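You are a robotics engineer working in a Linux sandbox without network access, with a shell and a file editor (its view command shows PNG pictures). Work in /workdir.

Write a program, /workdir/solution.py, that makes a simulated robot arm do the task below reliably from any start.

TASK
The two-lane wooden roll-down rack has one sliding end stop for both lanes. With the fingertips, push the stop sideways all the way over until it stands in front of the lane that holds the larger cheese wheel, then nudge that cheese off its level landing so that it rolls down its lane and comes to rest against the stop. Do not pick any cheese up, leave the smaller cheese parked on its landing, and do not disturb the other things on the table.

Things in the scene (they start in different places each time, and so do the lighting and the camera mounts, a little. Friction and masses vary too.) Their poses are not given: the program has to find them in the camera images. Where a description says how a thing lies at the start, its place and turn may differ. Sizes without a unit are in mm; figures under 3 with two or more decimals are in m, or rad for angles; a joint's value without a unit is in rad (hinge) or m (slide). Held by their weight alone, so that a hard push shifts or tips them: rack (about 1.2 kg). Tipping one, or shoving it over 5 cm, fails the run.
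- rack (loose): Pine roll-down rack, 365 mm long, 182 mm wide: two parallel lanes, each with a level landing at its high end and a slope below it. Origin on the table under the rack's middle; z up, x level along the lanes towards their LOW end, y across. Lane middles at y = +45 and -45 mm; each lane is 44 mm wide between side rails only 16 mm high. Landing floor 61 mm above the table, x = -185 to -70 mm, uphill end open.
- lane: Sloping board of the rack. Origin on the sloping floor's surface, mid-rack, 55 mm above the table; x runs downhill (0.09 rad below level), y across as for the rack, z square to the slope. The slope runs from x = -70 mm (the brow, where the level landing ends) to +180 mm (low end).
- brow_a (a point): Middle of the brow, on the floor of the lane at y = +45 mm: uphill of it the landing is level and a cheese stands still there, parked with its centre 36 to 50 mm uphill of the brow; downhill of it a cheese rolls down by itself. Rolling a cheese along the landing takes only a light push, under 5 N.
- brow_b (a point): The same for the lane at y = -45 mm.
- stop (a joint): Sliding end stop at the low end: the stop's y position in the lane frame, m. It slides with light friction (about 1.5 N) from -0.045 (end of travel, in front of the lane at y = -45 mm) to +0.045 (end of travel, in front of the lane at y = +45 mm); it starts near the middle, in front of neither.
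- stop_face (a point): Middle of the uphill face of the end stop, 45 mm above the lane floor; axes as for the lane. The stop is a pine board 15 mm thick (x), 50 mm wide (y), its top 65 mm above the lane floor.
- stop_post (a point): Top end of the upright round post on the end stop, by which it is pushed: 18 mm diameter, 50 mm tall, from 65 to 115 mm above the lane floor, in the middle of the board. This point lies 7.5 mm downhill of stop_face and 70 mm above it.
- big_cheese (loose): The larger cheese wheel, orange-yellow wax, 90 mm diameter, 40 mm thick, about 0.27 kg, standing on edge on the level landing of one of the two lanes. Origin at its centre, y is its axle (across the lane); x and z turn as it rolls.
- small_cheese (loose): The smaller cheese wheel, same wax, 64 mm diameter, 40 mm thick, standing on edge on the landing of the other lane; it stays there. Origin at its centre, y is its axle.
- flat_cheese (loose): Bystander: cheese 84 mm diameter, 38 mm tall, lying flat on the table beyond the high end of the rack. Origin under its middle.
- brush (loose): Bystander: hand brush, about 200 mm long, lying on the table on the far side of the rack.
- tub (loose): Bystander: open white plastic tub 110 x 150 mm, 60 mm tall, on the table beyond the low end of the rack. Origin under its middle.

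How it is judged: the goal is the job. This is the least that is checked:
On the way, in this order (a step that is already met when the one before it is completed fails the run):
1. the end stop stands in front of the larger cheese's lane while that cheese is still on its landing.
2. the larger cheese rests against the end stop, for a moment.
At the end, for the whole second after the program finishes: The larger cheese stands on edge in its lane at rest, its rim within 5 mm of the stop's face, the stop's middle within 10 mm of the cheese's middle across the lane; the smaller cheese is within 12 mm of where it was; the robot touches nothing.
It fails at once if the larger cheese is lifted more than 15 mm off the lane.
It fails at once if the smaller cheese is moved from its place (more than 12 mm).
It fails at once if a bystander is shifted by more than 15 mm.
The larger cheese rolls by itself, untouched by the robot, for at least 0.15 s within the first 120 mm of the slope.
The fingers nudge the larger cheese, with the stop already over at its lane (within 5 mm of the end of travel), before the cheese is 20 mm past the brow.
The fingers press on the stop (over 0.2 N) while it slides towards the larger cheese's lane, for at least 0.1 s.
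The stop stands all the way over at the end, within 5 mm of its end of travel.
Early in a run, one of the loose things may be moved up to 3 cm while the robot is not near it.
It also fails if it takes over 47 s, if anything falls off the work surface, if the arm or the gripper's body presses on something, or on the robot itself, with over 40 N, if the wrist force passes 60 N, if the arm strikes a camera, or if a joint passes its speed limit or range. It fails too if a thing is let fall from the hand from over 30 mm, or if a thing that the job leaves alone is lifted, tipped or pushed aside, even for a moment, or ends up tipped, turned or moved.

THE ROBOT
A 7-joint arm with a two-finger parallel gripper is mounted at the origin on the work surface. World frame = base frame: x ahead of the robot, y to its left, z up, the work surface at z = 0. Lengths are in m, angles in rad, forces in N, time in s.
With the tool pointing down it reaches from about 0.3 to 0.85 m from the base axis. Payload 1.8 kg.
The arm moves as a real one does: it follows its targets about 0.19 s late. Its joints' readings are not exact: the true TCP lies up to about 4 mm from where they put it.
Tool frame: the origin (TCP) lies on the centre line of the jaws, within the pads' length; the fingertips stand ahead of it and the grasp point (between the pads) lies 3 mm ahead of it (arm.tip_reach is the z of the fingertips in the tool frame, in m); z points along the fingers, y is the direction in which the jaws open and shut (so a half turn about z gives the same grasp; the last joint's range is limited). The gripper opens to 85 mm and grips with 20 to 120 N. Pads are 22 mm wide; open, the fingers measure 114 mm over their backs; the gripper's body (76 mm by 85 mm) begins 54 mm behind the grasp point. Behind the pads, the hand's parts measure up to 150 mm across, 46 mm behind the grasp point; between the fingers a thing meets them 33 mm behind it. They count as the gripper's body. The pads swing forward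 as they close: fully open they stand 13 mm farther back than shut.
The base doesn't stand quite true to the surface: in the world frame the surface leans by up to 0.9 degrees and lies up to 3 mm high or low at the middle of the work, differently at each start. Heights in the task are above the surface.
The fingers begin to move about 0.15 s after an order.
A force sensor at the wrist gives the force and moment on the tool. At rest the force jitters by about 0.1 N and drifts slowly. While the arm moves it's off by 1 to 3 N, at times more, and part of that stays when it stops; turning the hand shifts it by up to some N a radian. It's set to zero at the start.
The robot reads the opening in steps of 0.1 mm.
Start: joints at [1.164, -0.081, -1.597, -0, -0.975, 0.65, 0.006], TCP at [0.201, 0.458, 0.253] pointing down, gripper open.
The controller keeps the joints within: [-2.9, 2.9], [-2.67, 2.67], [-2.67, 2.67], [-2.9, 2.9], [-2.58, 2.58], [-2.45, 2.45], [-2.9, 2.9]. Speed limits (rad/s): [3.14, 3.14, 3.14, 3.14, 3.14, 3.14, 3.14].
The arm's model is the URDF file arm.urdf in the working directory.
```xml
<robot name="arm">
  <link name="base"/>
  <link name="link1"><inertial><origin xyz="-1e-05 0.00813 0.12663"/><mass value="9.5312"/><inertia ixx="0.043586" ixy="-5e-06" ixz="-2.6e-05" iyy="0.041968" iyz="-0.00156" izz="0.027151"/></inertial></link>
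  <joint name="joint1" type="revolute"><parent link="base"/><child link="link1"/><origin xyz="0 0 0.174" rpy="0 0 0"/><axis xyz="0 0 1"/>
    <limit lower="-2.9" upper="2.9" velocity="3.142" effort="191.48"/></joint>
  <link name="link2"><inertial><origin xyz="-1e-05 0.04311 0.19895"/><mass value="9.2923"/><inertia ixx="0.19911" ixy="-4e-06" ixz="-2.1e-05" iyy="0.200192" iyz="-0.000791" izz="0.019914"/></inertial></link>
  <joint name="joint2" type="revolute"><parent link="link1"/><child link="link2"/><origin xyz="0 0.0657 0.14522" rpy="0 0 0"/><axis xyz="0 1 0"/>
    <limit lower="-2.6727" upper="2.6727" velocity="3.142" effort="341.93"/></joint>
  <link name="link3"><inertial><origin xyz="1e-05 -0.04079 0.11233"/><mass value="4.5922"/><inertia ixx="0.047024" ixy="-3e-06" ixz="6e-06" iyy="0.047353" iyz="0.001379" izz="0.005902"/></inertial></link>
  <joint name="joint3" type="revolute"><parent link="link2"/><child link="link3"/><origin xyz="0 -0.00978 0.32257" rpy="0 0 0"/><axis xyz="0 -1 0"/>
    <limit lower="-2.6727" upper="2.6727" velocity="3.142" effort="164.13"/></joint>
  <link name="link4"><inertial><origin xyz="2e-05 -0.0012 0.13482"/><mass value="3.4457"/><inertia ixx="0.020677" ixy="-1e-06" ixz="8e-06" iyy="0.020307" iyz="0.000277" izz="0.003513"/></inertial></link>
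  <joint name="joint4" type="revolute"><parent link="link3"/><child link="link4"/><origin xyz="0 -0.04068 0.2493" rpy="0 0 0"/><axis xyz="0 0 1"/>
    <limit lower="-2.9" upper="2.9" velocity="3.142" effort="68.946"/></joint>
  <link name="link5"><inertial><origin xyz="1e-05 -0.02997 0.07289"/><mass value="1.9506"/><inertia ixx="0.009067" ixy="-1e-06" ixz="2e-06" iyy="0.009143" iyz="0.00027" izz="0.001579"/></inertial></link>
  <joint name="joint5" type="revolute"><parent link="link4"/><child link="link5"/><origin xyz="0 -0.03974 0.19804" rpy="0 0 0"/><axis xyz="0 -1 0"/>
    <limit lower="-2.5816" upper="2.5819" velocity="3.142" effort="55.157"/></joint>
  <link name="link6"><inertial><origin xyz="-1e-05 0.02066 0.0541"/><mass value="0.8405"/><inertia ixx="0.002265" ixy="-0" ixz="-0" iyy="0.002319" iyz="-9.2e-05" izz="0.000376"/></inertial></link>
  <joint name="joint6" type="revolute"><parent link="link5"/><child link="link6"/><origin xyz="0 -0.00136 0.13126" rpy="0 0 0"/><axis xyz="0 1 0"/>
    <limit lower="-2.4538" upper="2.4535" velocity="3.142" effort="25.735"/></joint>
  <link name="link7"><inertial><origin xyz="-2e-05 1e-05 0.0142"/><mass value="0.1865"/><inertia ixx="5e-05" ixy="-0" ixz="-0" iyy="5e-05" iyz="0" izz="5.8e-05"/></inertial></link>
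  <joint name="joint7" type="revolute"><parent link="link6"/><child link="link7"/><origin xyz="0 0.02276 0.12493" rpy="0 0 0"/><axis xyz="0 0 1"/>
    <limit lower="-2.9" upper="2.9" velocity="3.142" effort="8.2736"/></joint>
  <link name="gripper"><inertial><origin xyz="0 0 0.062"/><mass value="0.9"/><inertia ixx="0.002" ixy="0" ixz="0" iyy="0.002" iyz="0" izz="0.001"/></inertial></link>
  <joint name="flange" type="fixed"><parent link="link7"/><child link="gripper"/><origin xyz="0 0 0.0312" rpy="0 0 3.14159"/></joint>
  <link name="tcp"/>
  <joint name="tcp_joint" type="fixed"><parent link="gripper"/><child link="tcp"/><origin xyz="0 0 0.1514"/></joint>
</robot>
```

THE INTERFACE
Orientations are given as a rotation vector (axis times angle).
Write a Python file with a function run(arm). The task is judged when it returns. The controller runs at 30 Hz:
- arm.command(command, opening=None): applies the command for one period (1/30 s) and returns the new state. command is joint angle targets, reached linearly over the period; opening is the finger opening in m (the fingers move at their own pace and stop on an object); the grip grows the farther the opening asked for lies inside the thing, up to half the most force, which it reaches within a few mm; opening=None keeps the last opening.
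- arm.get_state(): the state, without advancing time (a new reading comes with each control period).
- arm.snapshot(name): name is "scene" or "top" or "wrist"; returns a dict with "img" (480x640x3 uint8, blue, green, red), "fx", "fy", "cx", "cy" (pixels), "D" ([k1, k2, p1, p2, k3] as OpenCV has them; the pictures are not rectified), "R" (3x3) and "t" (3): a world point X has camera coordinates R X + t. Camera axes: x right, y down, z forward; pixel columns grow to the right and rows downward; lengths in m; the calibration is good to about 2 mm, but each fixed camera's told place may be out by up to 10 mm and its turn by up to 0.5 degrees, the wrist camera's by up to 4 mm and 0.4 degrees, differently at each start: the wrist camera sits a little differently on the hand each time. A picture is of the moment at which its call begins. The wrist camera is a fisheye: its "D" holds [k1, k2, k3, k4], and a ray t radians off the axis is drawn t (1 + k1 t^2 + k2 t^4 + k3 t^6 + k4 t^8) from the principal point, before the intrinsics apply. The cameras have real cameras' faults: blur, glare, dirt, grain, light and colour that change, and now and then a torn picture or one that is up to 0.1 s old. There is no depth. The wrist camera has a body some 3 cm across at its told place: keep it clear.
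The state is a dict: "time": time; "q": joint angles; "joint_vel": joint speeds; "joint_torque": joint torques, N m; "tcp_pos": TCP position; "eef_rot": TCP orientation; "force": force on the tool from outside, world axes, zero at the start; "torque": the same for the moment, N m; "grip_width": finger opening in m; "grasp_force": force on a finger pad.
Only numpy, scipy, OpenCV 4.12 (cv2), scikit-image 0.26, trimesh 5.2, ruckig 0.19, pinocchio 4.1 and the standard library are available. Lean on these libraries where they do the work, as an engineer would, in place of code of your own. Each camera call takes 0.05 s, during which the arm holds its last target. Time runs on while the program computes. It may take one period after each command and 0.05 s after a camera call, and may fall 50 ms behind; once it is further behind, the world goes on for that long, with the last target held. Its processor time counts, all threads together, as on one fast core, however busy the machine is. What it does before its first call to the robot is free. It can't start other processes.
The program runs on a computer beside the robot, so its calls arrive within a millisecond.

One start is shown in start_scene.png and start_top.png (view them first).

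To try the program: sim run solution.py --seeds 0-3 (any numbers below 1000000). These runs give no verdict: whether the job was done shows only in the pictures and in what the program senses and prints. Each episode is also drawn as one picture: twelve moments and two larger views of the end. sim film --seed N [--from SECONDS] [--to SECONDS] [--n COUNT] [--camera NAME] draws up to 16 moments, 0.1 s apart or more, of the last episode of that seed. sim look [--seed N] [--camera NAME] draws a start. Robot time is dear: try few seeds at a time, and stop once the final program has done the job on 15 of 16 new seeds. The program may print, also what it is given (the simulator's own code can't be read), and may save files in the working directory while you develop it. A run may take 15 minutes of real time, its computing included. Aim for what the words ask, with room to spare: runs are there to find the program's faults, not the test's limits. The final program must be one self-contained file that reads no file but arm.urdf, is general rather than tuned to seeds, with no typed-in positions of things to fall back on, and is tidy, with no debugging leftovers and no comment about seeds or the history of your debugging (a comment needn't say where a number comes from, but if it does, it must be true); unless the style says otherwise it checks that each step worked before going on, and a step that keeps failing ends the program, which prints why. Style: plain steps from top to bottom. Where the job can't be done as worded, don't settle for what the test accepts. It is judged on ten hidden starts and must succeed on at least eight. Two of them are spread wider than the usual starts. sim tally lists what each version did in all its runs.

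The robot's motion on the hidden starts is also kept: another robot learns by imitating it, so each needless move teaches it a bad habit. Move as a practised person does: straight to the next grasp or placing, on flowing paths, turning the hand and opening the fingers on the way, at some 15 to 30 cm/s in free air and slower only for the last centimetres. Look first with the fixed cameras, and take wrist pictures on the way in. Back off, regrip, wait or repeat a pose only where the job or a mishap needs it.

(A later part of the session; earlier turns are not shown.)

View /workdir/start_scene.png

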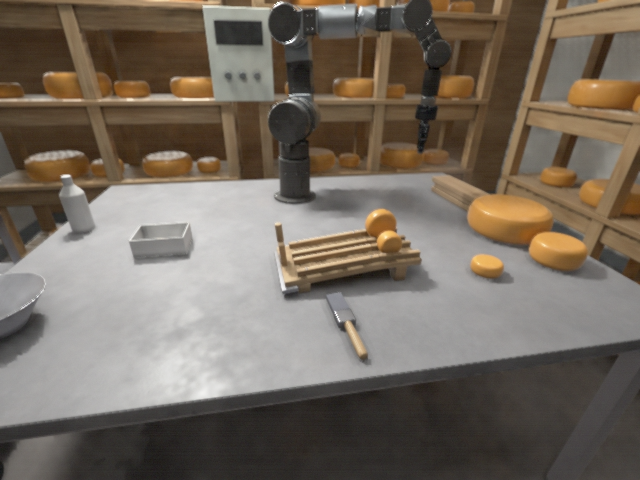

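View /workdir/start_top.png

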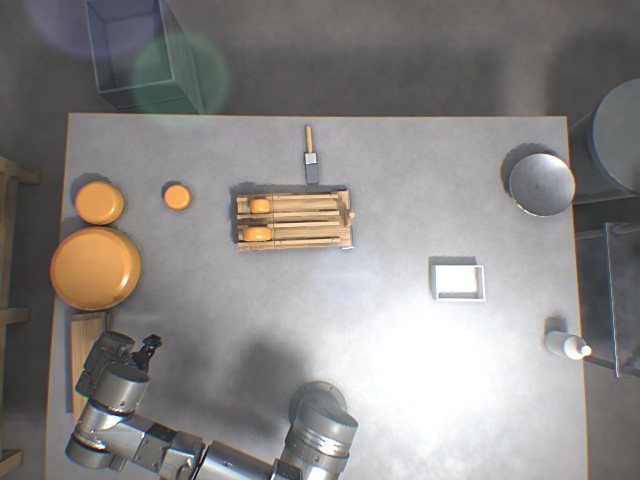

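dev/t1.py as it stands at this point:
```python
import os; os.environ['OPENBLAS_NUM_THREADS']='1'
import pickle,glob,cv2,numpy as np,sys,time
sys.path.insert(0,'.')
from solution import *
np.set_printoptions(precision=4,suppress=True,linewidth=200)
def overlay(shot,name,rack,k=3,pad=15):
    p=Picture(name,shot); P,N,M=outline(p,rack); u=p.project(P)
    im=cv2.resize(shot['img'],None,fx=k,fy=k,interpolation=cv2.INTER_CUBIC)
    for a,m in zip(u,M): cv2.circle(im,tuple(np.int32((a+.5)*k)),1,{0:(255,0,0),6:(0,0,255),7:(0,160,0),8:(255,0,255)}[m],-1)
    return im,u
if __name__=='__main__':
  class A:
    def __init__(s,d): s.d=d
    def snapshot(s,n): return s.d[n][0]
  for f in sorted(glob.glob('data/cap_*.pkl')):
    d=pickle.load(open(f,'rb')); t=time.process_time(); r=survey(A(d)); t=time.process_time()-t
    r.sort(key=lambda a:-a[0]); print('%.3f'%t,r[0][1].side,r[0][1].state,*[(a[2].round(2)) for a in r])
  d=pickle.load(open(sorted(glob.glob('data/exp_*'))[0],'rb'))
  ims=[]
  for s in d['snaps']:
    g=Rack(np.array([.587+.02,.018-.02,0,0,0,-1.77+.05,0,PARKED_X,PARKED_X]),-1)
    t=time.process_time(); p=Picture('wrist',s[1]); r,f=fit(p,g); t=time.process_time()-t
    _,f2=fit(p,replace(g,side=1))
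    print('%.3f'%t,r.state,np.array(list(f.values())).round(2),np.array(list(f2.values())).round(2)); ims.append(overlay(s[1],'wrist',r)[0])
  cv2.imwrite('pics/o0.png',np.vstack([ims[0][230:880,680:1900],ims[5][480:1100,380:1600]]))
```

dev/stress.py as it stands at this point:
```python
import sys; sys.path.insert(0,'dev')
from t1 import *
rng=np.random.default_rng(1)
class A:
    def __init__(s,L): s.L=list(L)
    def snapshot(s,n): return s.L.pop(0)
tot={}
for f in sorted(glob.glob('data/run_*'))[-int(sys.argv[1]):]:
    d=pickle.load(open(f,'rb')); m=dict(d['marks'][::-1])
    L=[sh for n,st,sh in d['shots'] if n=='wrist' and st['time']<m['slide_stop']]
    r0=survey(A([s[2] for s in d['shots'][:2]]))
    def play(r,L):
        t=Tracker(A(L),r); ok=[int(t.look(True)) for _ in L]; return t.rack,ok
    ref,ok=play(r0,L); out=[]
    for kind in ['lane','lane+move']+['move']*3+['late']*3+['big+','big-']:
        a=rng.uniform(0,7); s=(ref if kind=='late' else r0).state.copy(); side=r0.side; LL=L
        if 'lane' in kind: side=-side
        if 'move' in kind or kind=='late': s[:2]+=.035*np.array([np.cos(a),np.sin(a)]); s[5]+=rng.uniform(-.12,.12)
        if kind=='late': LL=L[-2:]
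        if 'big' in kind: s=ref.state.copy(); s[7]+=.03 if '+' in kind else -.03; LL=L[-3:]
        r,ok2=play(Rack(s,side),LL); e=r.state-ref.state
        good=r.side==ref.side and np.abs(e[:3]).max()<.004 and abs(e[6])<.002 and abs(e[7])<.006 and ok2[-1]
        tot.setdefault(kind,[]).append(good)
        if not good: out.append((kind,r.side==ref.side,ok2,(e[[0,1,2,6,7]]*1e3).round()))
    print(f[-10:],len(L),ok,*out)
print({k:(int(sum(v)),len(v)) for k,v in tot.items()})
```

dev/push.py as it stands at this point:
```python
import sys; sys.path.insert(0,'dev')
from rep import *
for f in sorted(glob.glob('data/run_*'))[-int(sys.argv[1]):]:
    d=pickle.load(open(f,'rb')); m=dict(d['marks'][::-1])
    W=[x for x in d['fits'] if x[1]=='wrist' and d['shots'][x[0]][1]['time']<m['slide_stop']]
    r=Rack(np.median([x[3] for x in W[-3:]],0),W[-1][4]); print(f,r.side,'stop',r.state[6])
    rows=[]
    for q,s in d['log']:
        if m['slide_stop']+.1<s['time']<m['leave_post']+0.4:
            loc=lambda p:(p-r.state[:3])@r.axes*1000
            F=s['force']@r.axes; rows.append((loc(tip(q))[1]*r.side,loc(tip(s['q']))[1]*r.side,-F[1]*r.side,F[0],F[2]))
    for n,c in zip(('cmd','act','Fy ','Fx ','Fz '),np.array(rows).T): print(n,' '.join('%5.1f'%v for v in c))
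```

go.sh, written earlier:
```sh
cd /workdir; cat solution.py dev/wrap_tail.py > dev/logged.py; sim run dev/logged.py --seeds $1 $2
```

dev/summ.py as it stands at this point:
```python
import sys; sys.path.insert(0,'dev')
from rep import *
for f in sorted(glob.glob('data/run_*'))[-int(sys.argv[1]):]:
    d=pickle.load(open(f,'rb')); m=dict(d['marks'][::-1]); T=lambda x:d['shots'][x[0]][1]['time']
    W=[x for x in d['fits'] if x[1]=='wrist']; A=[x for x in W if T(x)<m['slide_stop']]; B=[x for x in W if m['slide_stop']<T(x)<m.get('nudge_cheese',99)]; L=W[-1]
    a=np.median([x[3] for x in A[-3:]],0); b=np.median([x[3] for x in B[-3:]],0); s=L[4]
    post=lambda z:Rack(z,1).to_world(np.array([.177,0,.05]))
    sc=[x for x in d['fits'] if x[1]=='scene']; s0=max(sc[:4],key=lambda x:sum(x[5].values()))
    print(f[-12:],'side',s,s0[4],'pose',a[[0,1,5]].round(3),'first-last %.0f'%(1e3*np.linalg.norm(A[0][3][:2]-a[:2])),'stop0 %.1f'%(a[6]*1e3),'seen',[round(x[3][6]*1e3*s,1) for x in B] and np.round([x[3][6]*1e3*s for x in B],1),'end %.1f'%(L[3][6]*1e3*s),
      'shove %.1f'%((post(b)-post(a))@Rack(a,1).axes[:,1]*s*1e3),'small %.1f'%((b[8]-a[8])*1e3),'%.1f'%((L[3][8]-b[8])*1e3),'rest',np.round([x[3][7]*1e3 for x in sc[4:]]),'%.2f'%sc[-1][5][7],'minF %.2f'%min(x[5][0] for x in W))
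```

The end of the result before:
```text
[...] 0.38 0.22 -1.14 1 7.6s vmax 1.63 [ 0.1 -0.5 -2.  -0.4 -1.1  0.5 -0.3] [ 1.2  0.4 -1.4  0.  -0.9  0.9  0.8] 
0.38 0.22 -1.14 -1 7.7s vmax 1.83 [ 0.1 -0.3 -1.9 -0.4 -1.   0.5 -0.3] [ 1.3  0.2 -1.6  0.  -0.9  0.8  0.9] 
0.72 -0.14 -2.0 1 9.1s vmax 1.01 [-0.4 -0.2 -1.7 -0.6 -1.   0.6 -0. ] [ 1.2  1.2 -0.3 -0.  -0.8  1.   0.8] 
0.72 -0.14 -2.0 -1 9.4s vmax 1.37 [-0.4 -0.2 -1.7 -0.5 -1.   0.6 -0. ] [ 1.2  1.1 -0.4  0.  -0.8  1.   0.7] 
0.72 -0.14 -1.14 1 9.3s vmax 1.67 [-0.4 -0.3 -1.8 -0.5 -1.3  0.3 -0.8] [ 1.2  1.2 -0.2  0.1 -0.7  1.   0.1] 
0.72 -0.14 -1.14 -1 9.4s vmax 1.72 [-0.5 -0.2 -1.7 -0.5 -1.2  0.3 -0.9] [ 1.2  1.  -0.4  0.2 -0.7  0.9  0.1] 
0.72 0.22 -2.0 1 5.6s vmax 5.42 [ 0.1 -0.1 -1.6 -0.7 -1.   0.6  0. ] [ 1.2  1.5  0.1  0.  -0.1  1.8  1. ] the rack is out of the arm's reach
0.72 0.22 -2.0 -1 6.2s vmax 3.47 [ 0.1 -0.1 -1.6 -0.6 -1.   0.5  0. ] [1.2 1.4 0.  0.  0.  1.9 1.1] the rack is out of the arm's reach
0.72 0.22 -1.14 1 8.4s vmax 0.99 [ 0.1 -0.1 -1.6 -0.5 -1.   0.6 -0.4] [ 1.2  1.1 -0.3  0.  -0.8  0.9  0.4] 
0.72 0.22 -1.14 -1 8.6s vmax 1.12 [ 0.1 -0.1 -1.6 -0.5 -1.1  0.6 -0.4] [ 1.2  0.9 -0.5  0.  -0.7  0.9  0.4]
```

```bash
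cd /workdir; tail -12 dev/fault.py | sed -n '/^_ss=/,$p' > dev/fault_tail.py; cat solution.py dev/wrap_tail.py dev/fault_tail.py > dev/fault.py; sim run dev/fault.py --seeds 4; python3 dev/summ.py 1
```

```text
seed 4: ran (20.92 s, 0.15 s of it while the program computed)
  peaks (forces smoothed over 0.04 s; joint_speed as a share of its limit): {'wrist_N': 4.4, 'joint_speed': 0.32}
  printed:
    touch-expected -3.3 -17:-1.1 -16:-0.5 -15:0.3 -15:0.4 -13:0.3 -11:-0.1 -9:-0.2 -7:-0.5 -6:-0.4 -4:-0.6 -3:2.0 -2:2.4 -0:2.0 2:1.6 4:1.6 6:1.3 8:1.7 10:2.1 11:1.7
    Done: the larger cheese rests against the stop.
    /workdir/data/run_1799216333015292546.pkl [('reach_post', 0.2), ('slide_stop', 3.62), ('leave_post', 4.92), ('reach_post', 6.35), ('slide_stop', 8.07), ('leave_post', 8.73), ('nudge_cheese', 10.18), ('watch_cheese', 12.48), ('nudge_cheese', 16.25), ('watch_cheese', 18.78)]
seed 4 drawn, picture: /workdir/pics/film_30_4.png
1 run
15292546.pkl side -1 -1 pose [ 0.493  0.013 -1.781] first-last 3 stop0 9.5 seen [37.1 36.9 35.8 35.7 37.1 43.6 44.8 44.1] end 45.7 shove 5.1 small -0.4 0.9 rest [ 117.  116.  116.  116.  117.  115.  117.  116.  117.  117.  117.  116.  117.  116.  117.  116.  117.  115.  117.  116. -109. -108. -108.  -57.  -22.    5.   34.   63.   97.  116.  122.  122.  122.  122.] 0.90 minF 0.86
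```

View /workdir/pics/film_30_4.png

```bash
cd /workdir; cat solution.py
```

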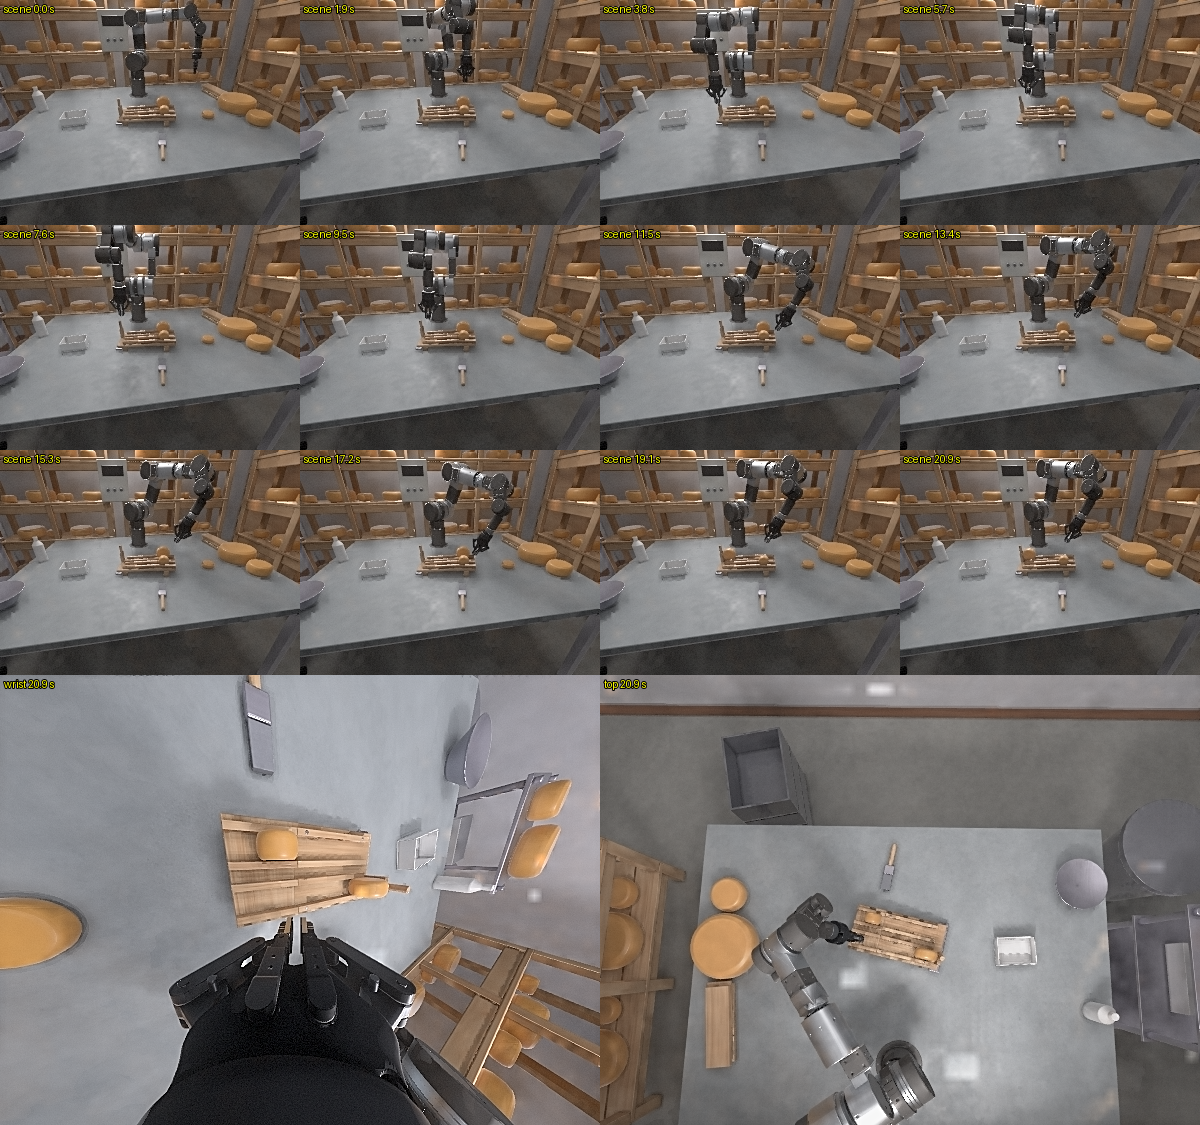

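```text
"""Slide the rack's end stop in front of the larger cheese, then nudge that cheese down its lane.

Seeing: the table is grey, the wood is warm and the wax is warmer still, so the outlines of a
model of the rack and its cheeses are fitted to the steps of warmth in each picture.
Moving: the fingertips follow splines laid out in the rack's frame, which shift smoothly when a
wrist picture taken on the way corrects the rack's pose.
"""
from dataclasses import dataclass, replace
from itertools import product

import cv2
import numpy as np
import pinocchio as pin
from scipy.interpolate import BSpline
from scipy.ndimage import gaussian_filter1d
from scipy.spatial.transform import Rotation

cv2.setNumThreads(1)

# The rack, in m and rad.
SLOPE = 0.09
LANE_ORIGIN = np.array([0.0, 0.0, 0.055])
LANE_AXES = Rotation.from_euler("y", SLOPE).as_matrix()
LANE_Y = 0.045
HIGH_END, BROW, LOW_END, HALF_WIDTH = -0.185, -0.070, 0.179, 0.091
LANDING_Z, BOARD, RAIL_HEIGHT = 0.061, 0.016, 0.016
STOP_FACE, POST_X, POST_RADIUS, POST_TOP = 0.160, 0.1675, 0.009, 0.115
BIG_RADIUS, SMALL_RADIUS, PARKED_X = 0.045, 0.032, BROW - 0.043

# The hand.
PERIOD, SNAPSHOT_TIME = 1 / 30, 0.05
OPENING = 0.008            # nearly shut, so that the two fingertips cradle the post
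HAND_LENGTH = 0.33         # from the wrist joint to the fingertips
EASY_REACH = 0.80          # of the wrist joint, from the base axis
PAD_HALF_WIDTH = 0.011
FINGER_BACK = 0.011        # from the jaws' centre line to the back of a fingertip
LEAN = 0.5                 # for the nudge the fingers point downhill, so that only a tip touches
CRUISE, NUDGE_SPEED, SLIDE_SPEED, CREEP_SPEED = 0.28, 0.07, 0.05, 0.012
ACCELERATION, BRAKING, JOINT_SPEED = 0.7, 0.45, 1.6
LOOK_INTERVAL = 0.22
HAND_IN_PICTURE = np.array([(95, 480), (95, 368), (230, 305), (255, 305), (265, 264), (355, 264),
                            (365, 305), (390, 305), (525, 368), (525, 480)], np.int32)
TRIES = 3


class Failure(Exception):
    """A step did not work; the message says why."""


# ---------------------------------------------------------------- the model of the rack

POSE, STOP, BIG, SMALL = slice(0, 6), 6, 7, 8      # entries of Rack.state
FRAME = 0                                          # the mover of the parts fixed to the rack
MOVERS = (FRAME, STOP, BIG, SMALL)


@dataclass
class Rack:
    """state: x, y, z, roll, pitch, yaw; the stop's y; the larger and the smaller cheese's x;
    and their sideways play in their lanes."""
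    state: np.ndarray
    side: int              # +1 or -1: the sign of y of the larger cheese's lane

    @property
    def axes(self):
        return pin.rpy.rpyToMatrix(*self.state[3:6])

    def to_world(self, points):
        return points @ self.axes.T + self.state[:3]

    def with_value(self, index, value):
        state = self.state.copy()
        state[index] = value
        return replace(self, state=state)


def from_lane(points):
    return np.asarray(points) @ LANE_AXES.T + LANE_ORIGIN


def floor_z(x):
    return np.minimum(LANDING_Z, LANE_ORIGIN[2] - np.tan(SLOPE) * x)


def box(*ranges):
    return np.array(list(product(*ranges)))


def bevelled(corners, bevel):
    inwards = bevel * np.sign(corners.mean(axis=0) - corners)
    return np.vstack([corners + inwards * (1 - axis) for axis in np.eye(3)])


def wheel(radius):
    """A cheese with rounded edges, its axle along y."""
    turn = np.linspace(0, 2 * np.pi, 32, endpoint=False)
    profile = [(0.020, radius - 0.011), (0.016, radius - 0.004), (0.008, radius - 0.001)]
    return np.array([(r * np.cos(a), sign * y, r * np.sin(a))
                     for y, r in profile for sign in (-1, 1) for a in turn])


ACROSS = (-HALF_WIDTH, HALF_WIDTH)
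RAILS = [(y - 0.006, y + 0.006) for y in (-0.073, -0.017, 0.017, 0.073)]
FRAME_PARTS = (
    [box((HIGH_END, BROW), ACROSS, (LANDING_Z - BOARD, LANDING_Z)),
     from_lane(box((BROW, LOW_END), ACROSS, (-BOARD, 0)))]
    + [box((HIGH_END, BROW), rail, (LANDING_Z, LANDING_Z + RAIL_HEIGHT)) for rail in RAILS]
    + [from_lane(box((BROW, 0.145), rail, (0, RAIL_HEIGHT))) for rail in RAILS]
    + [box((x - 0.015, x + 0.015), (-0.09, 0.09), (0, floor_z(x) - BOARD)) for x in (-0.13, 0.13)])
STOP_PARTS = [
    from_lane(bevelled(box((STOP_FACE, STOP_FACE + 0.015), (-0.025, 0.025), (0, 0.065)), 0.002)),
    from_lane([(POST_X + POST_RADIUS * np.cos(a), POST_RADIUS * np.sin(a), z)
               for a in np.linspace(0, 2 * np.pi, 12, endpoint=False) for z in (0.065, POST_TOP)])]
BIG_WHEEL, SMALL_WHEEL = wheel(BIG_RADIUS), wheel(SMALL_RADIUS)
RESTING_X = from_lane([STOP_FACE - BIG_RADIUS, 0, BIG_RADIUS])[0]


def parts_of(rack):
    """Convex parts in the rack's frame, each with the entry of the state that moves it."""
    stop, big, small, big_play, small_play = rack.state[STOP:]
    y = rack.side * LANE_Y
    return ([(part, FRAME) for part in FRAME_PARTS]
            + [(part + (0, stop, 0), STOP) for part in STOP_PARTS]
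            + [(BIG_WHEEL + (big, y + big_play, floor_z(big) + BIG_RADIUS), BIG),
               (SMALL_WHEEL + (small, small_play - y, LANDING_Z + SMALL_RADIUS), SMALL)])


# ---------------------------------------------------------------- seeing

class Picture:
    """A camera picture, reduced to its warmth (red against blue), with its calibration."""

    def __init__(self, name, shot):
        self.name = name
        self.R, self.t, self.D = (np.asarray(shot[key], float) for key in "RtD")
        self.focal, self.centre = (shot["fx"], shot["fy"]), (shot["cx"], shot["cy"])
        blue, _, red = cv2.split(cv2.GaussianBlur(shot["img"].astype(np.float32), (0, 0), 0.8))
        self.warmth = (red - blue) / (red + blue + 20)

    def rays(self, points):
        seen = points @ self.R.T + self.t
        return seen[:, :2] / np.maximum(seen[:, 2:], 0.02)

    def project(self, points):
        rays = self.rays(points)
        r = np.hypot(*rays.T)[:, None] + 1e-9
        if self.name == "wrist":
            angle = np.arctan(r)
            scale = angle * np.polyval([*self.D[3::-1], 1], angle ** 2) / r
        else:
            scale = np.polyval([self.D[4], self.D[1], self.D[0], 1], np.minimum(r, 1.3) ** 2)
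        return rays * scale * self.focal + self.centre

    def sample(self, pixels):
        return cv2.remap(self.warmth, pixels.astype(np.float32), None, cv2.INTER_LINEAR,
                         borderMode=cv2.BORDER_REPLICATE)


def take_picture(arm, name):
    return Picture(name, arm.snapshot(name))


def outline(picture, rack):
    """World points on the model's visible steps of warmth, their pixel normals and their movers."""
    points, tangents, movers = [], [], []
    cover = np.zeros(picture.warmth.shape, np.uint8)
    for part, mover in parts_of(rack):
        hull = cv2.convexHull(picture.rays(rack.to_world(part)).astype(np.float32), returnPoints=False)
        corners = part[np.r_[hull[:, 0], hull[0]]]
        sides = np.diff(corners, axis=0)
        lengths = np.linalg.norm(sides, axis=1)
        reached = np.r_[0, np.cumsum(lengths)]
        along = np.arange(0.002, reached[-1], 0.004 if mover else 0.007)
        k = np.searchsorted(reached, along) - 1
        tangent = sides[k] / lengths[k, None]
        points.append(corners[k] + tangent * (along - reached[k])[:, None])
        tangents.append(tangent)
        movers.append(np.full(len(k), mover))
        ring = np.vstack([corners, points[-1]])[np.argsort(np.r_[reached, along])]
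        cv2.fillPoly(cover, [np.int32(picture.project(rack.to_world(ring)).round())], 1 + (mover >= BIG))
    if picture.name == "wrist":
        cv2.fillPoly(cover, [HAND_IN_PICTURE], 3)
    local, tangents, movers = np.vstack(points), np.vstack(tangents), np.concatenate(movers)

    points = rack.to_world(local)
    pixels = picture.project(points)
    step = picture.project(rack.to_world(local + 1e-4 * tangents)) - pixels
    normals = step[:, ::-1] * (1, -1) / (np.linalg.norm(step, axis=1, keepdims=True) + 1e-12)
    size = np.array(cover.shape[::-1])
    u, v = np.clip((pixels + 2.5 * normals).round(), 0, size - 1).astype(int).T
    cheese = movers >= BIG
    keep = ((cover[v, u] <= cheese) & np.all((pixels > 6) & (pixels < size - 7), axis=1)
            & (~cheese | (local[:, 2] > floor_z(local[:, 0]) + RAIL_HEIGHT + 0.003)))
    return points[keep], normals[keep], movers[keep]


def find_steps(picture, pixels, normals, reach):
    """For each pixel: how far out along its normal the warmth falls most, and how steeply."""
    offsets = np.arange(-reach - 3, reach + 4)
    profiles = picture.sample(pixels[:, None] + offsets[:, None] * normals[:, None])
    fall = -gaussian_filter1d(profiles, 1.0, axis=1, order=1)
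    best = np.argmax((fall * np.exp(-0.5 * (offsets / reach) ** 2))[:, 3:-3], axis=1) + 3
    before, peak, after = (fall[np.arange(len(fall)), best + k] for k in (-1, 0, 1))
    between = 0.5 * (before - after) / np.minimum(before - 2 * peak + after, -1e-6)
    return offsets[best] + np.clip(between, -0.5, 0.5), peak


def fit(picture, rack):
    """Fit the model to a picture. Also gives, for each mover, how well its outline was found."""
    spread = np.array([0.03, 0.03, 0.005, 0.015, 0.015, 0.1, 0.01, 0.015, 0.015, 0.001, 0.001])
    expected = rack.state.copy()
    expected[2:5] = expected[SMALL + 1:] = 0
    near = picture.name == "wrist"
    for reach in (36, 14, 6, 3) if near else (12, 6, 3):
        points, normals, movers = outline(picture, rack)
        if len(points) < 30:
            return rack, dict.fromkeys(MOVERS, 0.0)
        pixels = picture.project(points)
        offsets, steepness = find_steps(picture, pixels, normals, reach)

        # How each offset changes with the state.
        push = np.stack([np.sum((picture.project(points + 1e-4 * axis) - pixels) * normals, axis=1)
                         for axis in np.eye(3)], axis=1) / 1e-4
        along, across, _ = (push @ rack.axes).T
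        turn = np.cross(points - rack.state[:3], push) @ rack.axes
        jacobian = np.c_[push, turn, (movers == STOP) * across,
                         (movers == BIG) * along, (movers == SMALL) * along,
                         (movers == BIG) * across, (movers == SMALL) * across]

        clear = np.clip(steepness / max(0.3 * np.median(steepness), 0.004) - 0.5, 0, 1)
        change = np.zeros_like(spread)
        for tolerance in np.geomspace(reach / 2, max(reach / 8, 0.7), 6):
            weights = clear / (1 + ((offsets - jacobian @ change) / tolerance) ** 2) ** 2
            weighted = jacobian.T * weights / (1.5 + tolerance) ** 2
            change = np.linalg.solve(weighted @ jacobian + np.diag(spread ** -2),
                                     weighted @ offsets + (expected - rack.state) / spread ** 2)
        rack = replace(rack, state=rack.state + change)

    found = clear * (np.abs(offsets - jacobian @ change) < (1.5 if near else 1.0))
    return rack, {mover: found[movers == mover].sum() / max(np.sum(movers == mover), 35) for mover in MOVERS}


def find_board(pictures):
    """x, y and yaw (up to a half turn) of the best warm rectangle of the rack's size ahead of the arm."""
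    cell = 0.008
    x, y = np.meshgrid(np.arange(0.1, 1.1, cell), np.arange(-0.65, 0.65, cell))
    plane = np.c_[x.ravel(), y.ravel(), np.full(x.size, LANDING_Z)]
    warm = np.zeros(x.shape, np.float32)
    for picture in pictures:
        warmth = picture.sample(picture.project(plane).reshape(*x.shape, 2))
        warm += np.clip((warmth - np.median(warmth) - 0.02) / 0.1, 0, 1)
    in_reach = (np.hypot(x, y) > 0.3) & (np.hypot(x, y) < 0.85) & (np.abs(y) < 0.4)
    u, v = np.meshgrid(*[np.arange(-32, 33) * cell] * 2)
    best = []
    for yaw in np.radians(np.arange(0, 180, 5)):
        outside = np.maximum(np.abs(u * np.cos(yaw) + v * np.sin(yaw)) - (LOW_END - HIGH_END) / 2,
                             np.abs(v * np.cos(yaw) - u * np.sin(yaw)) - HALF_WIDTH)
        board, margin = outside < 0, (outside > 0) & (outside < 0.035)
        match = cv2.filter2D(warm, -1, np.float32(board / board.sum() - margin / margin.sum()))
        k = np.where(in_reach, match, -1).argmax()
        best.append((match.flat[k], x.flat[k], y.flat[k], yaw))
    return max(best)[1:]


def survey(arm):
    """Find the rack, its low end and the larger cheese's lane with the fixed cameras."""
    for _ in range(TRIES):
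        pictures = [take_picture(arm, name) for name in ("scene", "top")]
        x, y, yaw = find_board(pictures)
        candidates = []
        for heading, side in product((yaw, yaw - np.pi), (1, -1)):
            guess = Rack(np.array([x, y, 0, 0, 0, heading, 0, PARKED_X, PARKED_X, 0, 0]), side)
            racks, found = zip(*(fit(picture, guess) for picture in pictures))
            scores = np.array([np.mean(list(shares.values())) for shares in found]) + 1e-6
            state = np.average([rack.state for rack in racks], axis=0, weights=scores ** 4)
            candidates.append((scores, Rack(state, side).with_value(STOP, 0.0)))
        scores, rack = max(candidates, key=lambda candidate: candidate[0].sum())
        if scores.max() > 0.4:
            return rack
    raise Failure("the fixed cameras do not show the rack")


class Tracker:
    """Keeps the estimate of the rack up to date from wrist pictures."""

    def __init__(self, arm, rack):
        self.arm, self.rack = arm, rack
        self.forget()

    def forget(self):
        """Drop the sightings so far; for when something has been pushed."""
        self.sightings = {mover: [] for mover in MOVERS}

    def look(self, doubt_lane=False):
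        """Take a wrist picture. True if it bears out an earlier one and the stop's place is known."""
        picture = take_picture(self.arm, "wrist")
        fits = []
        for shift in ((0, 0), (0.025, 0), (-0.025, 0), (0, 0.025), (0, -0.025)):    # it may have been moved
            fits.append(fit(picture, self.rack.with_value(slice(0, 2), self.rack.state[:2] + shift)))
            if fits[-1][1][FRAME] > 0.75:
                break
        rack, found = max(fits, key=lambda f: f[1][FRAME])
        if found[FRAME] < 0.55:
            return False

        if doubt_lane and found[BIG] + found[SMALL] < 0.9:
            other, found_other = fit(picture, replace(rack, side=-rack.side))
            if found_other[BIG] + found_other[SMALL] > found[BIG] + found[SMALL] + 0.4:
                rack, found = other, found_other
                self.rack = replace(self.rack, side=rack.side)
                self.sightings[BIG], self.sightings[SMALL] = [], []

        # The median of the last three sightings outvotes a torn or late picture.
        for mover, entries in zip(MOVERS, (POSE, STOP, BIG, SMALL)):
            if found[mover] > 0.5:
                self.sightings[mover] = self.sightings[mover][-2:] + [rack.state[entries]]
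                self.rack = self.rack.with_value(entries, np.median(self.sightings[mover], axis=0))
        poses = [np.linalg.norm(pose[:3] - self.rack.state[:3]) < 0.008 for pose in self.sightings[FRAME]]
        stops = [abs(y - self.rack.state[STOP]) < 0.002 for y in self.sightings[STOP]]
        return poses[-1] and sum(poses) >= 2 and sum(stops) >= 2


# ---------------------------------------------------------------- moving

class Hand:
    """Moves the fingertips. A pose is their x, y, z and the roll, pitch, yaw from pointing down."""
    DOWN = np.diag([1.0, -1.0, -1.0])

    def __init__(self, arm):
        self.arm = arm
        self.model = pin.buildModelFromUrdf("arm.urdf")
        self.data, self.tcp = self.model.createData(), self.model.getFrameId("tcp")
        self.state = arm.get_state()
        self.q = np.array(self.state["q"])
        self.posture = self.q.copy()
        axes = Rotation.from_rotvec(self.state["eef_rot"]).as_matrix()
        self.pose = np.r_[self.tips(), pin.rpy.matrixToRpy(axes @ self.DOWN)]
        self.velocity, self.joint_speed = np.zeros(6), 0.0

    def tips(self):
        """Where the fingertips are now (they lag behind self.pose)."""
        return self.state["tcp_pos"] + Rotation.from_rotvec(self.state["eef_rot"]).apply([0, 0, self.arm.tip_reach])

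    def command(self, pose, elapsed=PERIOD):
        axes = pin.rpy.rpyToMatrix(*pose[3:]) @ self.DOWN
        position = pose[:3] - self.arm.tip_reach * axes[:, 2]
        before, relax = self.q, 0.03 * (self.posture - self.q) * (0, 0, 0, 1, 1, 1, 0)
        for _ in range(3):
            jacobian = pin.computeFrameJacobian(self.model, self.data, self.q, self.tcp, pin.LOCAL_WORLD_ALIGNED)
            now = pin.updateFramePlacement(self.model, self.data, self.tcp)
            error = np.r_[position - now.translation, pin.log3(axes @ now.rotation.T)]
            self.q = self.q + relax + jacobian.T @ np.linalg.solve(
                jacobian @ jacobian.T + 1e-5 * np.eye(6), error - jacobian @ relax)
            relax = np.zeros(7)
        if np.linalg.norm(error) > 0.003:
            raise Failure("the rack is out of the arm's reach")
        self.joint_speed = np.abs(self.q - before).max() / elapsed
        self.velocity, self.pose = (pose - self.pose) / elapsed, pose
        self.state = self.arm.command(self.q, OPENING)
        if np.linalg.norm(self.state["force"]) > 20:
            raise Failure("the hand met something unexpected")

    def wait(self, seconds):
        for _ in range(round(seconds / PERIOD)):
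            self.command(self.pose)

    def glide(self, route, end_speed=0.0, top_speed=CRUISE, look=None, look_from=0.0, look_until=0.0):
        """Follow the spline whose control poses route() gives, carrying on from the present motion.

        look() is called at intervals while the way left is between look_from and look_until. The
        hand waits at look_until for as long as look() does not say that it is sure.
        """
        start = [self.pose, self.pose + 0.1 * self.velocity]
        eased = smooth = np.array(route())
        index = np.arange(200)
        knots = np.r_[0, 0, 0, np.linspace(0, index[-1], len(smooth)), [index[-1]] * 3]
        basis = BSpline.design_matrix(index, knots, 3).toarray()
        at, speed = 0.0, np.linalg.norm(self.velocity[:3])
        sure, looks, since_look, owed = look is None, 0, np.inf, 0.0
        while at < index[-1]:
            eased = eased + 0.3 * (np.array(route()) - eased)
            smooth = smooth + 0.3 * (eased - smooth)
            curve = basis @ np.vstack([start, smooth])
            way, limit = speed_limits(curve[:, :3], top_speed, end_speed)
            gone = np.interp(at, index, way)
            left = way[-1] - gone
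            allowed = max(np.interp(gone + speed * PERIOD, way, limit), CREEP_SPEED)
            if self.joint_speed > JOINT_SPEED / 2:
                allowed = min(allowed, speed * JOINT_SPEED / self.joint_speed)
            if not sure:
                allowed = min(allowed, np.sqrt(2 * ACCELERATION * max(left - look_until - 0.01, 0)))
            speed = np.clip(allowed, speed - 2 * ACCELERATION * PERIOD, speed + ACCELERATION * PERIOD)

            # The target stands still during a picture: half of that time is made up before, half after.
            looking = since_look >= LOOK_INTERVAL and left < look_from and (left > look_until or not sure)
            elapsed = PERIOD + owed + (SNAPSHOT_TIME / 2 if looking else 0)
            at = np.interp(gone + speed * elapsed, way, index)
            pose = np.array([np.interp(at, index, column) for column in curve.T])
            if end_speed and at == index[-1]:
                pose += (curve[-1] - curve[-2]) / (way[-1] - way[-2]) * (speed * elapsed - left)
            self.command(pose, elapsed)
            since_look, owed = since_look + PERIOD, 0.0
            if looking:
                sure, looks, since_look, owed = look(), looks + 1, 0.0, SNAPSHOT_TIME / 2
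                if looks > 15 and not sure:
                    raise Failure("the wrist camera gives no steady view of the rack and its stop")


def speed_limits(points, top_speed, end_speed):
    """The way along a path, and the speeds that leave time to slow for its bends and its end."""
    steps = np.diff(points, axis=0)
    lengths = np.linalg.norm(steps, axis=1) + 1e-9
    way = np.r_[0, np.cumsum(lengths)]
    bend = np.linalg.norm(np.diff(steps / lengths[:, None], axis=0), axis=1) / lengths[1:]
    squares = np.r_[top_speed ** 2, np.minimum(ACCELERATION / (bend + 1e-9), top_speed ** 2), end_speed ** 2]
    squares = np.minimum.accumulate((squares + 2 * BRAKING * way)[::-1])[::-1] - 2 * BRAKING * way
    return way, np.sqrt(np.maximum(squares, 0))


def pose_at(rack, x, y, z, lean=0.0):
    """Fingertips at a point of the rack's frame; jaws along the lanes, camera away from the base.

    Near the limit of the arm's reach the fingers also point outwards, which spares the elbow.
    """
    across = rack.axes[:2, 1]
    facing = np.sign(across @ rack.state[:2])
    wrist = rack.to_world(np.array([x - HAND_LENGTH * np.sin(lean), y, z]))
    outwards = np.clip((np.hypot(*wrist[:2]) - EASY_REACH) / HAND_LENGTH, 0, 0.5)
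    return np.r_[rack.to_world(np.array([x, y, z])),
                 -facing * lean, -outwards, np.arctan2(*(facing * across)[::-1])]


# ---------------------------------------------------------------- the steps of the job

PUSH_X, _, PUSH_Z = from_lane([POST_X, 0, POST_TOP - 0.018])
TOUCH = POST_RADIUS + PAD_HALF_WIDTH - 0.001       # from the post's axis to the tips that touch it
PASS_Z = 0.23


def reach_post(hand, tracker):
    """Fly along the rack, watching it, and come down beside the post, facing the lane to be closed."""
    def route():
        rack = tracker.rack
        touch = rack.state[STOP] - rack.side * TOUCH
        towards_base = -np.sign(rack.axes[:2, 1] @ rack.state[:2])
        return [pose_at(rack, -0.05, touch - rack.side * 0.03 + towards_base * 0.05, PASS_Z + 0.01),
                pose_at(rack, PUSH_X - 0.03, touch - rack.side * 0.03, PASS_Z),
                pose_at(rack, PUSH_X, touch - rack.side * 0.032, PUSH_Z + 0.04),
                pose_at(rack, PUSH_X, touch - rack.side * 0.030, PUSH_Z),
                pose_at(rack, PUSH_X, touch - rack.side * 0.012, PUSH_Z)]

    tracker.forget()
    hand.glide(route, SLIDE_SPEED, look=lambda: tracker.look(doubt_lane=True), look_from=0.52, look_until=0.13)


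def first_touch(places, resistances, expected):
    """The place near the expected one at which the resistance stepped up, if it clearly did."""
    steps = [(np.mean(resistances[k:k + 4]) - np.mean(resistances[k - 4:k]), (places[k - 1] + places[k]) / 2)
             for k in range(4, len(places) - 3) if abs(places[k] - expected) < 0.010]
    return max(steps + [(0.6, expected)])[1]


def slide_stop(hand, rack, offset, extra):
    """Push the post through the rest of its travel and extra, counted from where the fingers feel it.

    The rack slides almost as easily as the stop, so the end of the travel cannot be felt in time.
    offset is how much later than seen the post is expected; the offset felt is returned.
    """
    direction = rack.side * rack.axes[:, 1]
    seen = pose_at(rack, PUSH_X, rack.state[STOP] - rack.side * TOUCH, PUSH_Z)[:3] @ direction
    expected = seen + offset
    travel = LANE_Y - rack.side * rack.state[STOP] + extra
    touch, places, resistances = expected, [], []
    while (left := touch + travel - hand.pose[:3] @ direction) > 1e-5:
        speed = np.clip(np.sqrt(BRAKING * left / 2), CREEP_SPEED, SLIDE_SPEED)
        hand.command(hand.pose + np.r_[direction * min(speed * PERIOD, left), 0, 0, 0])
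        places.append(hand.tips() @ direction)
        resistances.append(-hand.state["force"] @ direction)
        if places[-1] > expected + 0.010:
            touch = first_touch(places, resistances, expected)
        if resistances[-1] > np.median(resistances) + 5:
            break
    hand.wait(2 * PERIOD)
    return touch - seen


def leave_post(hand, tracker):
    """Draw straight back from the post and head up the lane. True if the stop is seen all the way over."""
    side, axes = tracker.rack.side, tracker.rack.axes
    clear = [hand.pose + np.r_[axes @ shift, 0, 0, 0]
             for shift in ((0, -side * 0.008, 0), (0, -side * 0.020, 0.002))]

    def route():
        rack = tracker.rack
        return clear + [pose_at(rack, 0.11, side * 0.012, PASS_Z - 0.025, 0.2 * LEAN),
                        pose_at(rack, 0.0, side * 0.033, PASS_Z - 0.02, 0.5 * LEAN),
                        pose_at(rack, -0.10, side * LANE_Y, PASS_Z - 0.025, 0.75 * LEAN)]

    tracker.rack = tracker.rack.with_value(STOP, side * LANE_Y)
    tracker.forget()
    hand.glide(route, CRUISE, look=tracker.look, look_from=0.19, look_until=0.005)
    return side * tracker.rack.state[STOP] > LANE_Y - 0.0035


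def nudge_cheese(hand, rack):
    """Come down behind the larger cheese, roll it just over the brow, and lift away."""
    x, y = rack.state[BIG], rack.side * LANE_Y
    behind = BIG_RADIUS + FINGER_BACK * np.cos(LEAN)
    z = floor_z(x) + BIG_RADIUS - 0.012
    release = np.clip(x + 0.02, BROW + 0.012, RESTING_X) - behind
    hand.glide(lambda: [pose_at(rack, x - behind - 0.02, y, z + 0.10, LEAN),
                        pose_at(rack, x - behind - 0.028, y, z + 0.04, LEAN),
                        pose_at(rack, x - behind - 0.024, y, z, LEAN),
                        pose_at(rack, x - behind - 0.008, y, z, LEAN)], NUDGE_SPEED)
    hand.glide(lambda: [pose_at(rack, release - 0.01, y, z, LEAN),
                        pose_at(rack, release - 0.005, y, z, LEAN)], NUDGE_SPEED, NUDGE_SPEED)
    hand.glide(lambda: [pose_at(rack, release + 0.006, y, z + 0.02, LEAN),
                        pose_at(rack, release - 0.01, y, z + 0.09, LEAN)], top_speed=0.18)


def sight_cheese(arm, rack, places):
    """The larger cheese's x, looked for near the given places along its lane; None if not seen.

    The scene camera sees the lane from the side. From uphill, the stop looks too much like a cheese.
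    """
    picture = take_picture(arm, "scene")
    seen, found = max((fit(picture, rack.with_value(BIG, x)) for x in places), key=lambda f: f[1][BIG])
    return seen.state[BIG] if found[BIG] > 0.4 else None


def watch_cheese(hand, rack):
    """True once the larger cheese has stayed at the stop for four pictures running."""
    stayed = 0
    for _ in range(20):
        hand.wait(0.13)
        x = sight_cheese(hand.arm, rack, [RESTING_X])
        stayed = stayed + 1 if x is not None and abs(x - RESTING_X) < 0.008 else 0
        if stayed == 4:
            return True
    return False


def run(arm):
    try:
        # 1. Find the rack with the fixed cameras.
        tracker = Tracker(arm, survey(arm))
        hand = Hand(arm)

        # 2. Push the stop over to the larger cheese's lane.
        offset = 0.0
        for attempt in range(TRIES):
            reach_post(hand, tracker)
            offset = slide_stop(hand, tracker.rack, offset, extra=0.002 + 0.003 * attempt)
            if leave_post(hand, tracker):
                break
        else:
            raise Failure("the stop does not go all the way over")

        # 3. Nudge the larger cheese over the brow and see it come to rest.
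        rack = tracker.rack
        for _ in range(TRIES):
            nudge_cheese(hand, rack)
            if watch_cheese(hand, rack):
                break
            x = sight_cheese(arm, rack, np.linspace(PARKED_X - 0.02, RESTING_X, 10))
            if x is None or x > RESTING_X - 0.008:
                raise Failure("the larger cheese cannot be made out clearly after the nudge")
            rack = rack.with_value(BIG, x)
        else:
            raise Failure("the larger cheese does not roll down to the stop")
        print("Done: the larger cheese rests against the stop.")
    except Failure as failure:
        print("Gave up:", failure)
```

```bash
cd /workdir; python3 - <<'E'
s=open('solution.py').read()
def rep(a,b):
    global s
    assert s.count(a)==1,(a,s.count(a)); s=s.replace(a,b)
rep('''        if doubt_lane and found''','''        if found[STOP] < 0.5:
            rack, found = max((rack, found), fit(picture, rack.with_value(STOP, 0.0)), key=lambda f: f[1][STOP])
        if doubt_lane and found''')
rep('''"""Fly along the rack, watching it, and come down beside the post, facing the lane to be closed."""''','''"""Fly along the rack, watching it, and come down beside the post, ready to push it across."""''')
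rep('''    """Fit the model to a picture. Also gives, for each mover, how well its outline was found."""
''','''    """Fit the model to a picture. Also gives, for each mover, the share of its outline that was found."""
    # The state is expected near the guess, with the rack flat on the table and the cheeses mid-lane.
''')
rep('''POSE, STOP, BIG, SMALL = slice(0, 6), 6, 7, 8      # entries of Rack.state
FRAME = 0                                          # the mover of the parts fixed to the rack
''','''# Entries of Rack.state. Each part of the model has a mover: the entry that moves it on the rack,
# or FRAME if it is fixed to the rack.
POSE, STOP, BIG, SMALL = slice(0, 6), 6, 7, 8
FRAME = 0
''')
rep("each with the entry of the state that moves it.","each with its mover.")
rep("HAND_IN_PICTURE = np.array","\n# What the hand hides of the wrist picture, in pixels.\nHAND_IN_PICTURE = np.array")
rep("np.int32)\nTRIES = 3","np.int32)\n\nTRIES = 3")
rep('''        return self.state["tcp_pos"] + Rotation.from_rotvec(self.state["eef_rot"]).apply([0, 0, self.arm.tip_reach])''','''        turn = Rotation.from_rotvec(self.state["eef_rot"])
        return self.state["tcp_pos"] + turn.apply([0, 0, self.arm.tip_reach])''')
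rep('''    def command(self, pose, elapsed=PERIOD):
''','''    def command(self, pose, elapsed=PERIOD):
        """Send a pose for one period; the spare freedom keeps the wrist near its starting posture."""
''')
rep('''            raise Failure("the stop does not go all the way over")
''','''            raise Failure("the stop does not go all the way over")
        print(f"The stop is over, at y = {1000 * tracker.rack.state[STOP]:.1f} mm.")
''')
open('solution.py','w').write(s)
E
cat > dev/stuck.py <<'E'
import sys; sys.path.insert(0,'dev')
from t1 import *
class A:
    def __init__(s,L): s.L=list(L)
    def snapshot(s,n): return s.L.pop(0)
for f in sorted(glob.glob('data/run_*'))[-8:]:
    d=pickle.load(open(f,'rb')); m=dict(d['marks'][::-1])
    W=[x for x in d['fits'] if x[1]=='wrist' and d['shots'][x[0]][1]['time']<m['slide_stop']]
    L=[sh for n,st,sh in d['shots'] if n=='wrist' and st['time']<m['slide_stop']][-3:]
    r=Rack(W[-1][3],W[-1][4]); t=Tracker(A(L),r.with_value(STOP,.045*r.side)); print([bool(t.look()) for _ in L],r.state[6].round(4),t.rack.state[6].round(4))
E
python3 dev/stuck.py; python3 dev/stress.py 8 | tail -1; bash dev/go.sh 12-15 | grep -v -E 'drawn|pkl'; python3 dev/summ.py 4; python3 dev/push.py 4 | grep -v -E '^F[xz]' | cut -c1-4,100-
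```

```text
[False, True, True] 0.0148 0.0148
[False, True, True] -0.0087 -0.0087
[False, True, True] 0.0149 0.0149
[False, True, True] -0.0003 -0.0011
[False, True, True] 0.0108 0.0108
[False, True, True] 0.0109 0.011
[False, True, True] -0.0065 -0.0069
[False, True, True] 0.0095 0.0095
{'lane': (8, 8), 'lane+move': (8, 8), 'move': (24, 24), 'late': (24, 24), 'big+': (8, 8), 'big-': (8, 8)}
seed 12: ran (11.15 s, 0.08 s of it while the program computed)
  peaks (forces smoothed over 0.04 s; joint_speed as a share of its limit): {'wrist_N': 3.14, 'joint_speed': 0.26}
  printed:
    touch-expected -3.5 -19:-0.6 -17:-0.6 -16:-0.4 -14:-0.4 -13:-0.2 -11:0.3 -10:0.2 -8:-0.2 -6:-0.3 -4:-0.2 -3:0.9 -2:1.9 -1:2.0 1:1.8 4:1.3 6:1.4 7:1.5 9:1.6 11:1.7
    The stop is over, at y = -44.3 mm.
    Done: the larger cheese rests against the stop.
seed 13: ran (11.02 s, 0.06 s of it while the program computed)
  peaks (forces smoothed over 0.04 s; joint_speed as a share of its limit): {'wrist_N': 2.79, 'joint_speed': 0.25}
  printed:
    touch-expected -3.0 -17:-0.7 -17:0.3 -16:0.8 -14:0.8 -13:0.9 -11:0.7 -9:0.8 -7:0.1 -6:0.2 -4:0.3 -2:1.9 -2:2.5 -0:2.7 2:2.4 4:1.7 6:2.1 8:2.1 10:2.0 11:2.1
    The stop is over, at y = -43.3 mm.
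    Done: the larger cheese rests against the stop.
seed 14: ran (11.07 s, 0.07 s of it while the program computed)
  peaks (forces smoothed over 0.04 s; joint_speed as a share of its limit): {'wrist_N': 2.74, 'joint_speed': 0.23}
  printed:
    touch-expected 4.5 -24:-0.1 -23:0.4 -22:0.7 -19:0.4 -16:0.5 -13:0.5 -11:-0.1 -8:0.1 -6:0.0 -4:-0.3 -2:-0.3 0:-0.2 2:0.2 4:-0.3 5:2.3 7:2.2 8:1.6 10:1.8
    The stop is over, at y = 45.6 mm.
    Done: the larger cheese rests against the stop.
seed 15: ran (11.0 s, 0.07 s of it while the program computed)
  peaks (forces smoothed over 0.04 s; joint_speed as a share of its limit): {'wrist_N': 2.46, 'joint_speed': 0.27}
  printed:
    touch-expected 3.1 -24:0.6 -22:1.0 -20:0.7 -16:0.8 -13:0.2 -11:-0.2 -8:0.1 -6:0.0 -4:-0.2 -2:-0.0 -0:-0.3 1:-0.2 3:0.2 3:1.8 4:2.6 6:2.0 8:1.2 10:1.8 11:2.0
    The stop is over, at y = 46.7 mm.
    Done: the larger cheese rests against the stop.
4 run
49151158.pkl side 1 1 pose [ 0.61  -0.013 -1.806] first-last 6 stop0 15.7 seen [46.4 46.7 47. ] end 44.0 shove 2.7 small -1.1 -0.8 rest [121. 121. 121. 121.] 1.00 minF 0.83
99585337.pkl side -1 -1 pose [ 0.568  0.083 -1.704] first-last 8 stop0 1.6 seen [42.3 43.9 43.3] end 45.7 shove 3.1 small 1.6 1.7 rest [119. 119. 119. 119.] 1.00 minF 0.59
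62594810.pkl side 1 1 pose [ 0.577  0.033 -1.397] first-last 4 stop0 8.4 seen [44.7 45.6 46.5] end 42.9 shove 1.0 small -2.2 0.6 rest [119. 119. 119. 119.] 0.94 minF 0.86
31542832.pkl side -1 -1 pose [ 0.572 -0.015 -1.736] first-last 4 stop0 -7.8 seen [43.6 45.3 44.3] end 46.6 shove 0.0 small -0.6 -1.5 rest [120. 120. 120. 121.] 1.00 minF 0.76
data
cmd   19.4  21.1  22.6  24.1  25.4  26.6  27.7  28.6  29.4  30.0  30.6  31.0  31.1  31.1  31.1  30.3  28.8  26.4  23.5  21.2  19.2  17.4  15.8  14.6  13.6  13.0  12.5
act    9.8  11.5  13.2  14.9  16.7  18.4  20.1  21.7  23.2  24.6  26.0  27.3  28.5  29.6  30.6  31.3  31.4  31.4  31.3  31.1  30.9  30.1  28.3  26.2  24.0  21.6  19.4
Fy     1.4   1.8   1.5   1.5   1.5   1.3   1.3   1.3   1.7   1.3   1.4   1.3   1.2   1.2   1.1   0.5   0.6   0.1  -0.8  -0.4  -1.1  -1.7  -0.7  -1.2  -0.8  -0.3  -0.2
data
cmd    5.0   6.7   8.4  10.0  11.7  13.4  15.0  16.6  18.1  19.4  20.6  21.7  22.7  23.5  24.1  24.7  25.1  25.2  25.2  25.2  24.5  22.9  20.6  17.6  15.4  13.5  11.8  10.3   9.3   8.7   8.3
act   -4.9  -3.1  -1.3   0.4   2.2   3.9   5.7   7.4   9.1  10.8  12.5  14.1  15.6  17.1  18.4  19.6  20.7  21.7  22.6  23.0  23.2  23.8  24.4  24.4  24.5  24.5  24.3  24.1  23.3  21.8  19.7
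Fy     2.4   2.6   2.4   2.1   2.2   1.9   2.5   2.3   2.1   2.5   2.4   2.2   2.3   2.0   2.2   2.0   2.1   2.0   1.9   2.7   3.4   3.1   2.2   2.3   2.6   2.3   0.9   0.1  -0.5   0.3   0.2
data
cmd   10.9  12.6  14.3  15.9  17.6  19.3  20.9  22.6  24.2  25.6  26.9  28.1  29.2  30.1  30.8  31.5  32.0  32.4  32.5  32.5  32.5  31.7  30.1  27.8  24.8  22.5  20.5  18.7  17.1  15.8  14.8  14.1
act    3.3   4.8   6.3   7.8   9.4  11.1  12.7  14.3  15.9  17.5  19.1  20.7  22.2  23.6  24.9  26.1  27.3  28.3  29.2  29.9  30.4  30.7  30.8  30.6  30.6  30.5  30.5  30.3  29.0  27.2  25.2  23.0
Fy     2.1   2.5   2.3   2.1   2.5   1.9   1.8   1.6   2.0   1.6   1.7   2.0   1.9   1.7   1.7   1.9   1.7   1.9   1.5   1.5   1.6   1.4   1.5   1.2   0.5   0.6   0.4  -0.5  -0.5  -0.5  -0.5  -0.5
data
cmd   11.2  12.9  14.6  16.2  17.6  18.9  20.1  21.1  22.0  22.8  23.5  24.0  24.4  24.5  24.5  24.5  23.7  22.1  19.8  16.9  14.6  12.7  11.0   9.6   8.6   8.0   7.7
act    1.4   3.2   4.9   6.7   8.4  10.1  11.8  13.4  15.0  16.5  17.8  19.0  20.1  21.0  21.9  22.6  23.1  23.2  23.3  23.3  23.3  23.3  23.2  23.2  22.7  21.4  19.4
Fy     1.5   1.7   1.5   1.5   1.5   1.5   1.5   1.7   1.8   1.4   1.8   1.3   1.3   1.4   1.2   1.4   1.3   2.4   2.5   2.3   2.4   2.1   0.6  -0.5  -1.1  -0.3  -0.6
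```

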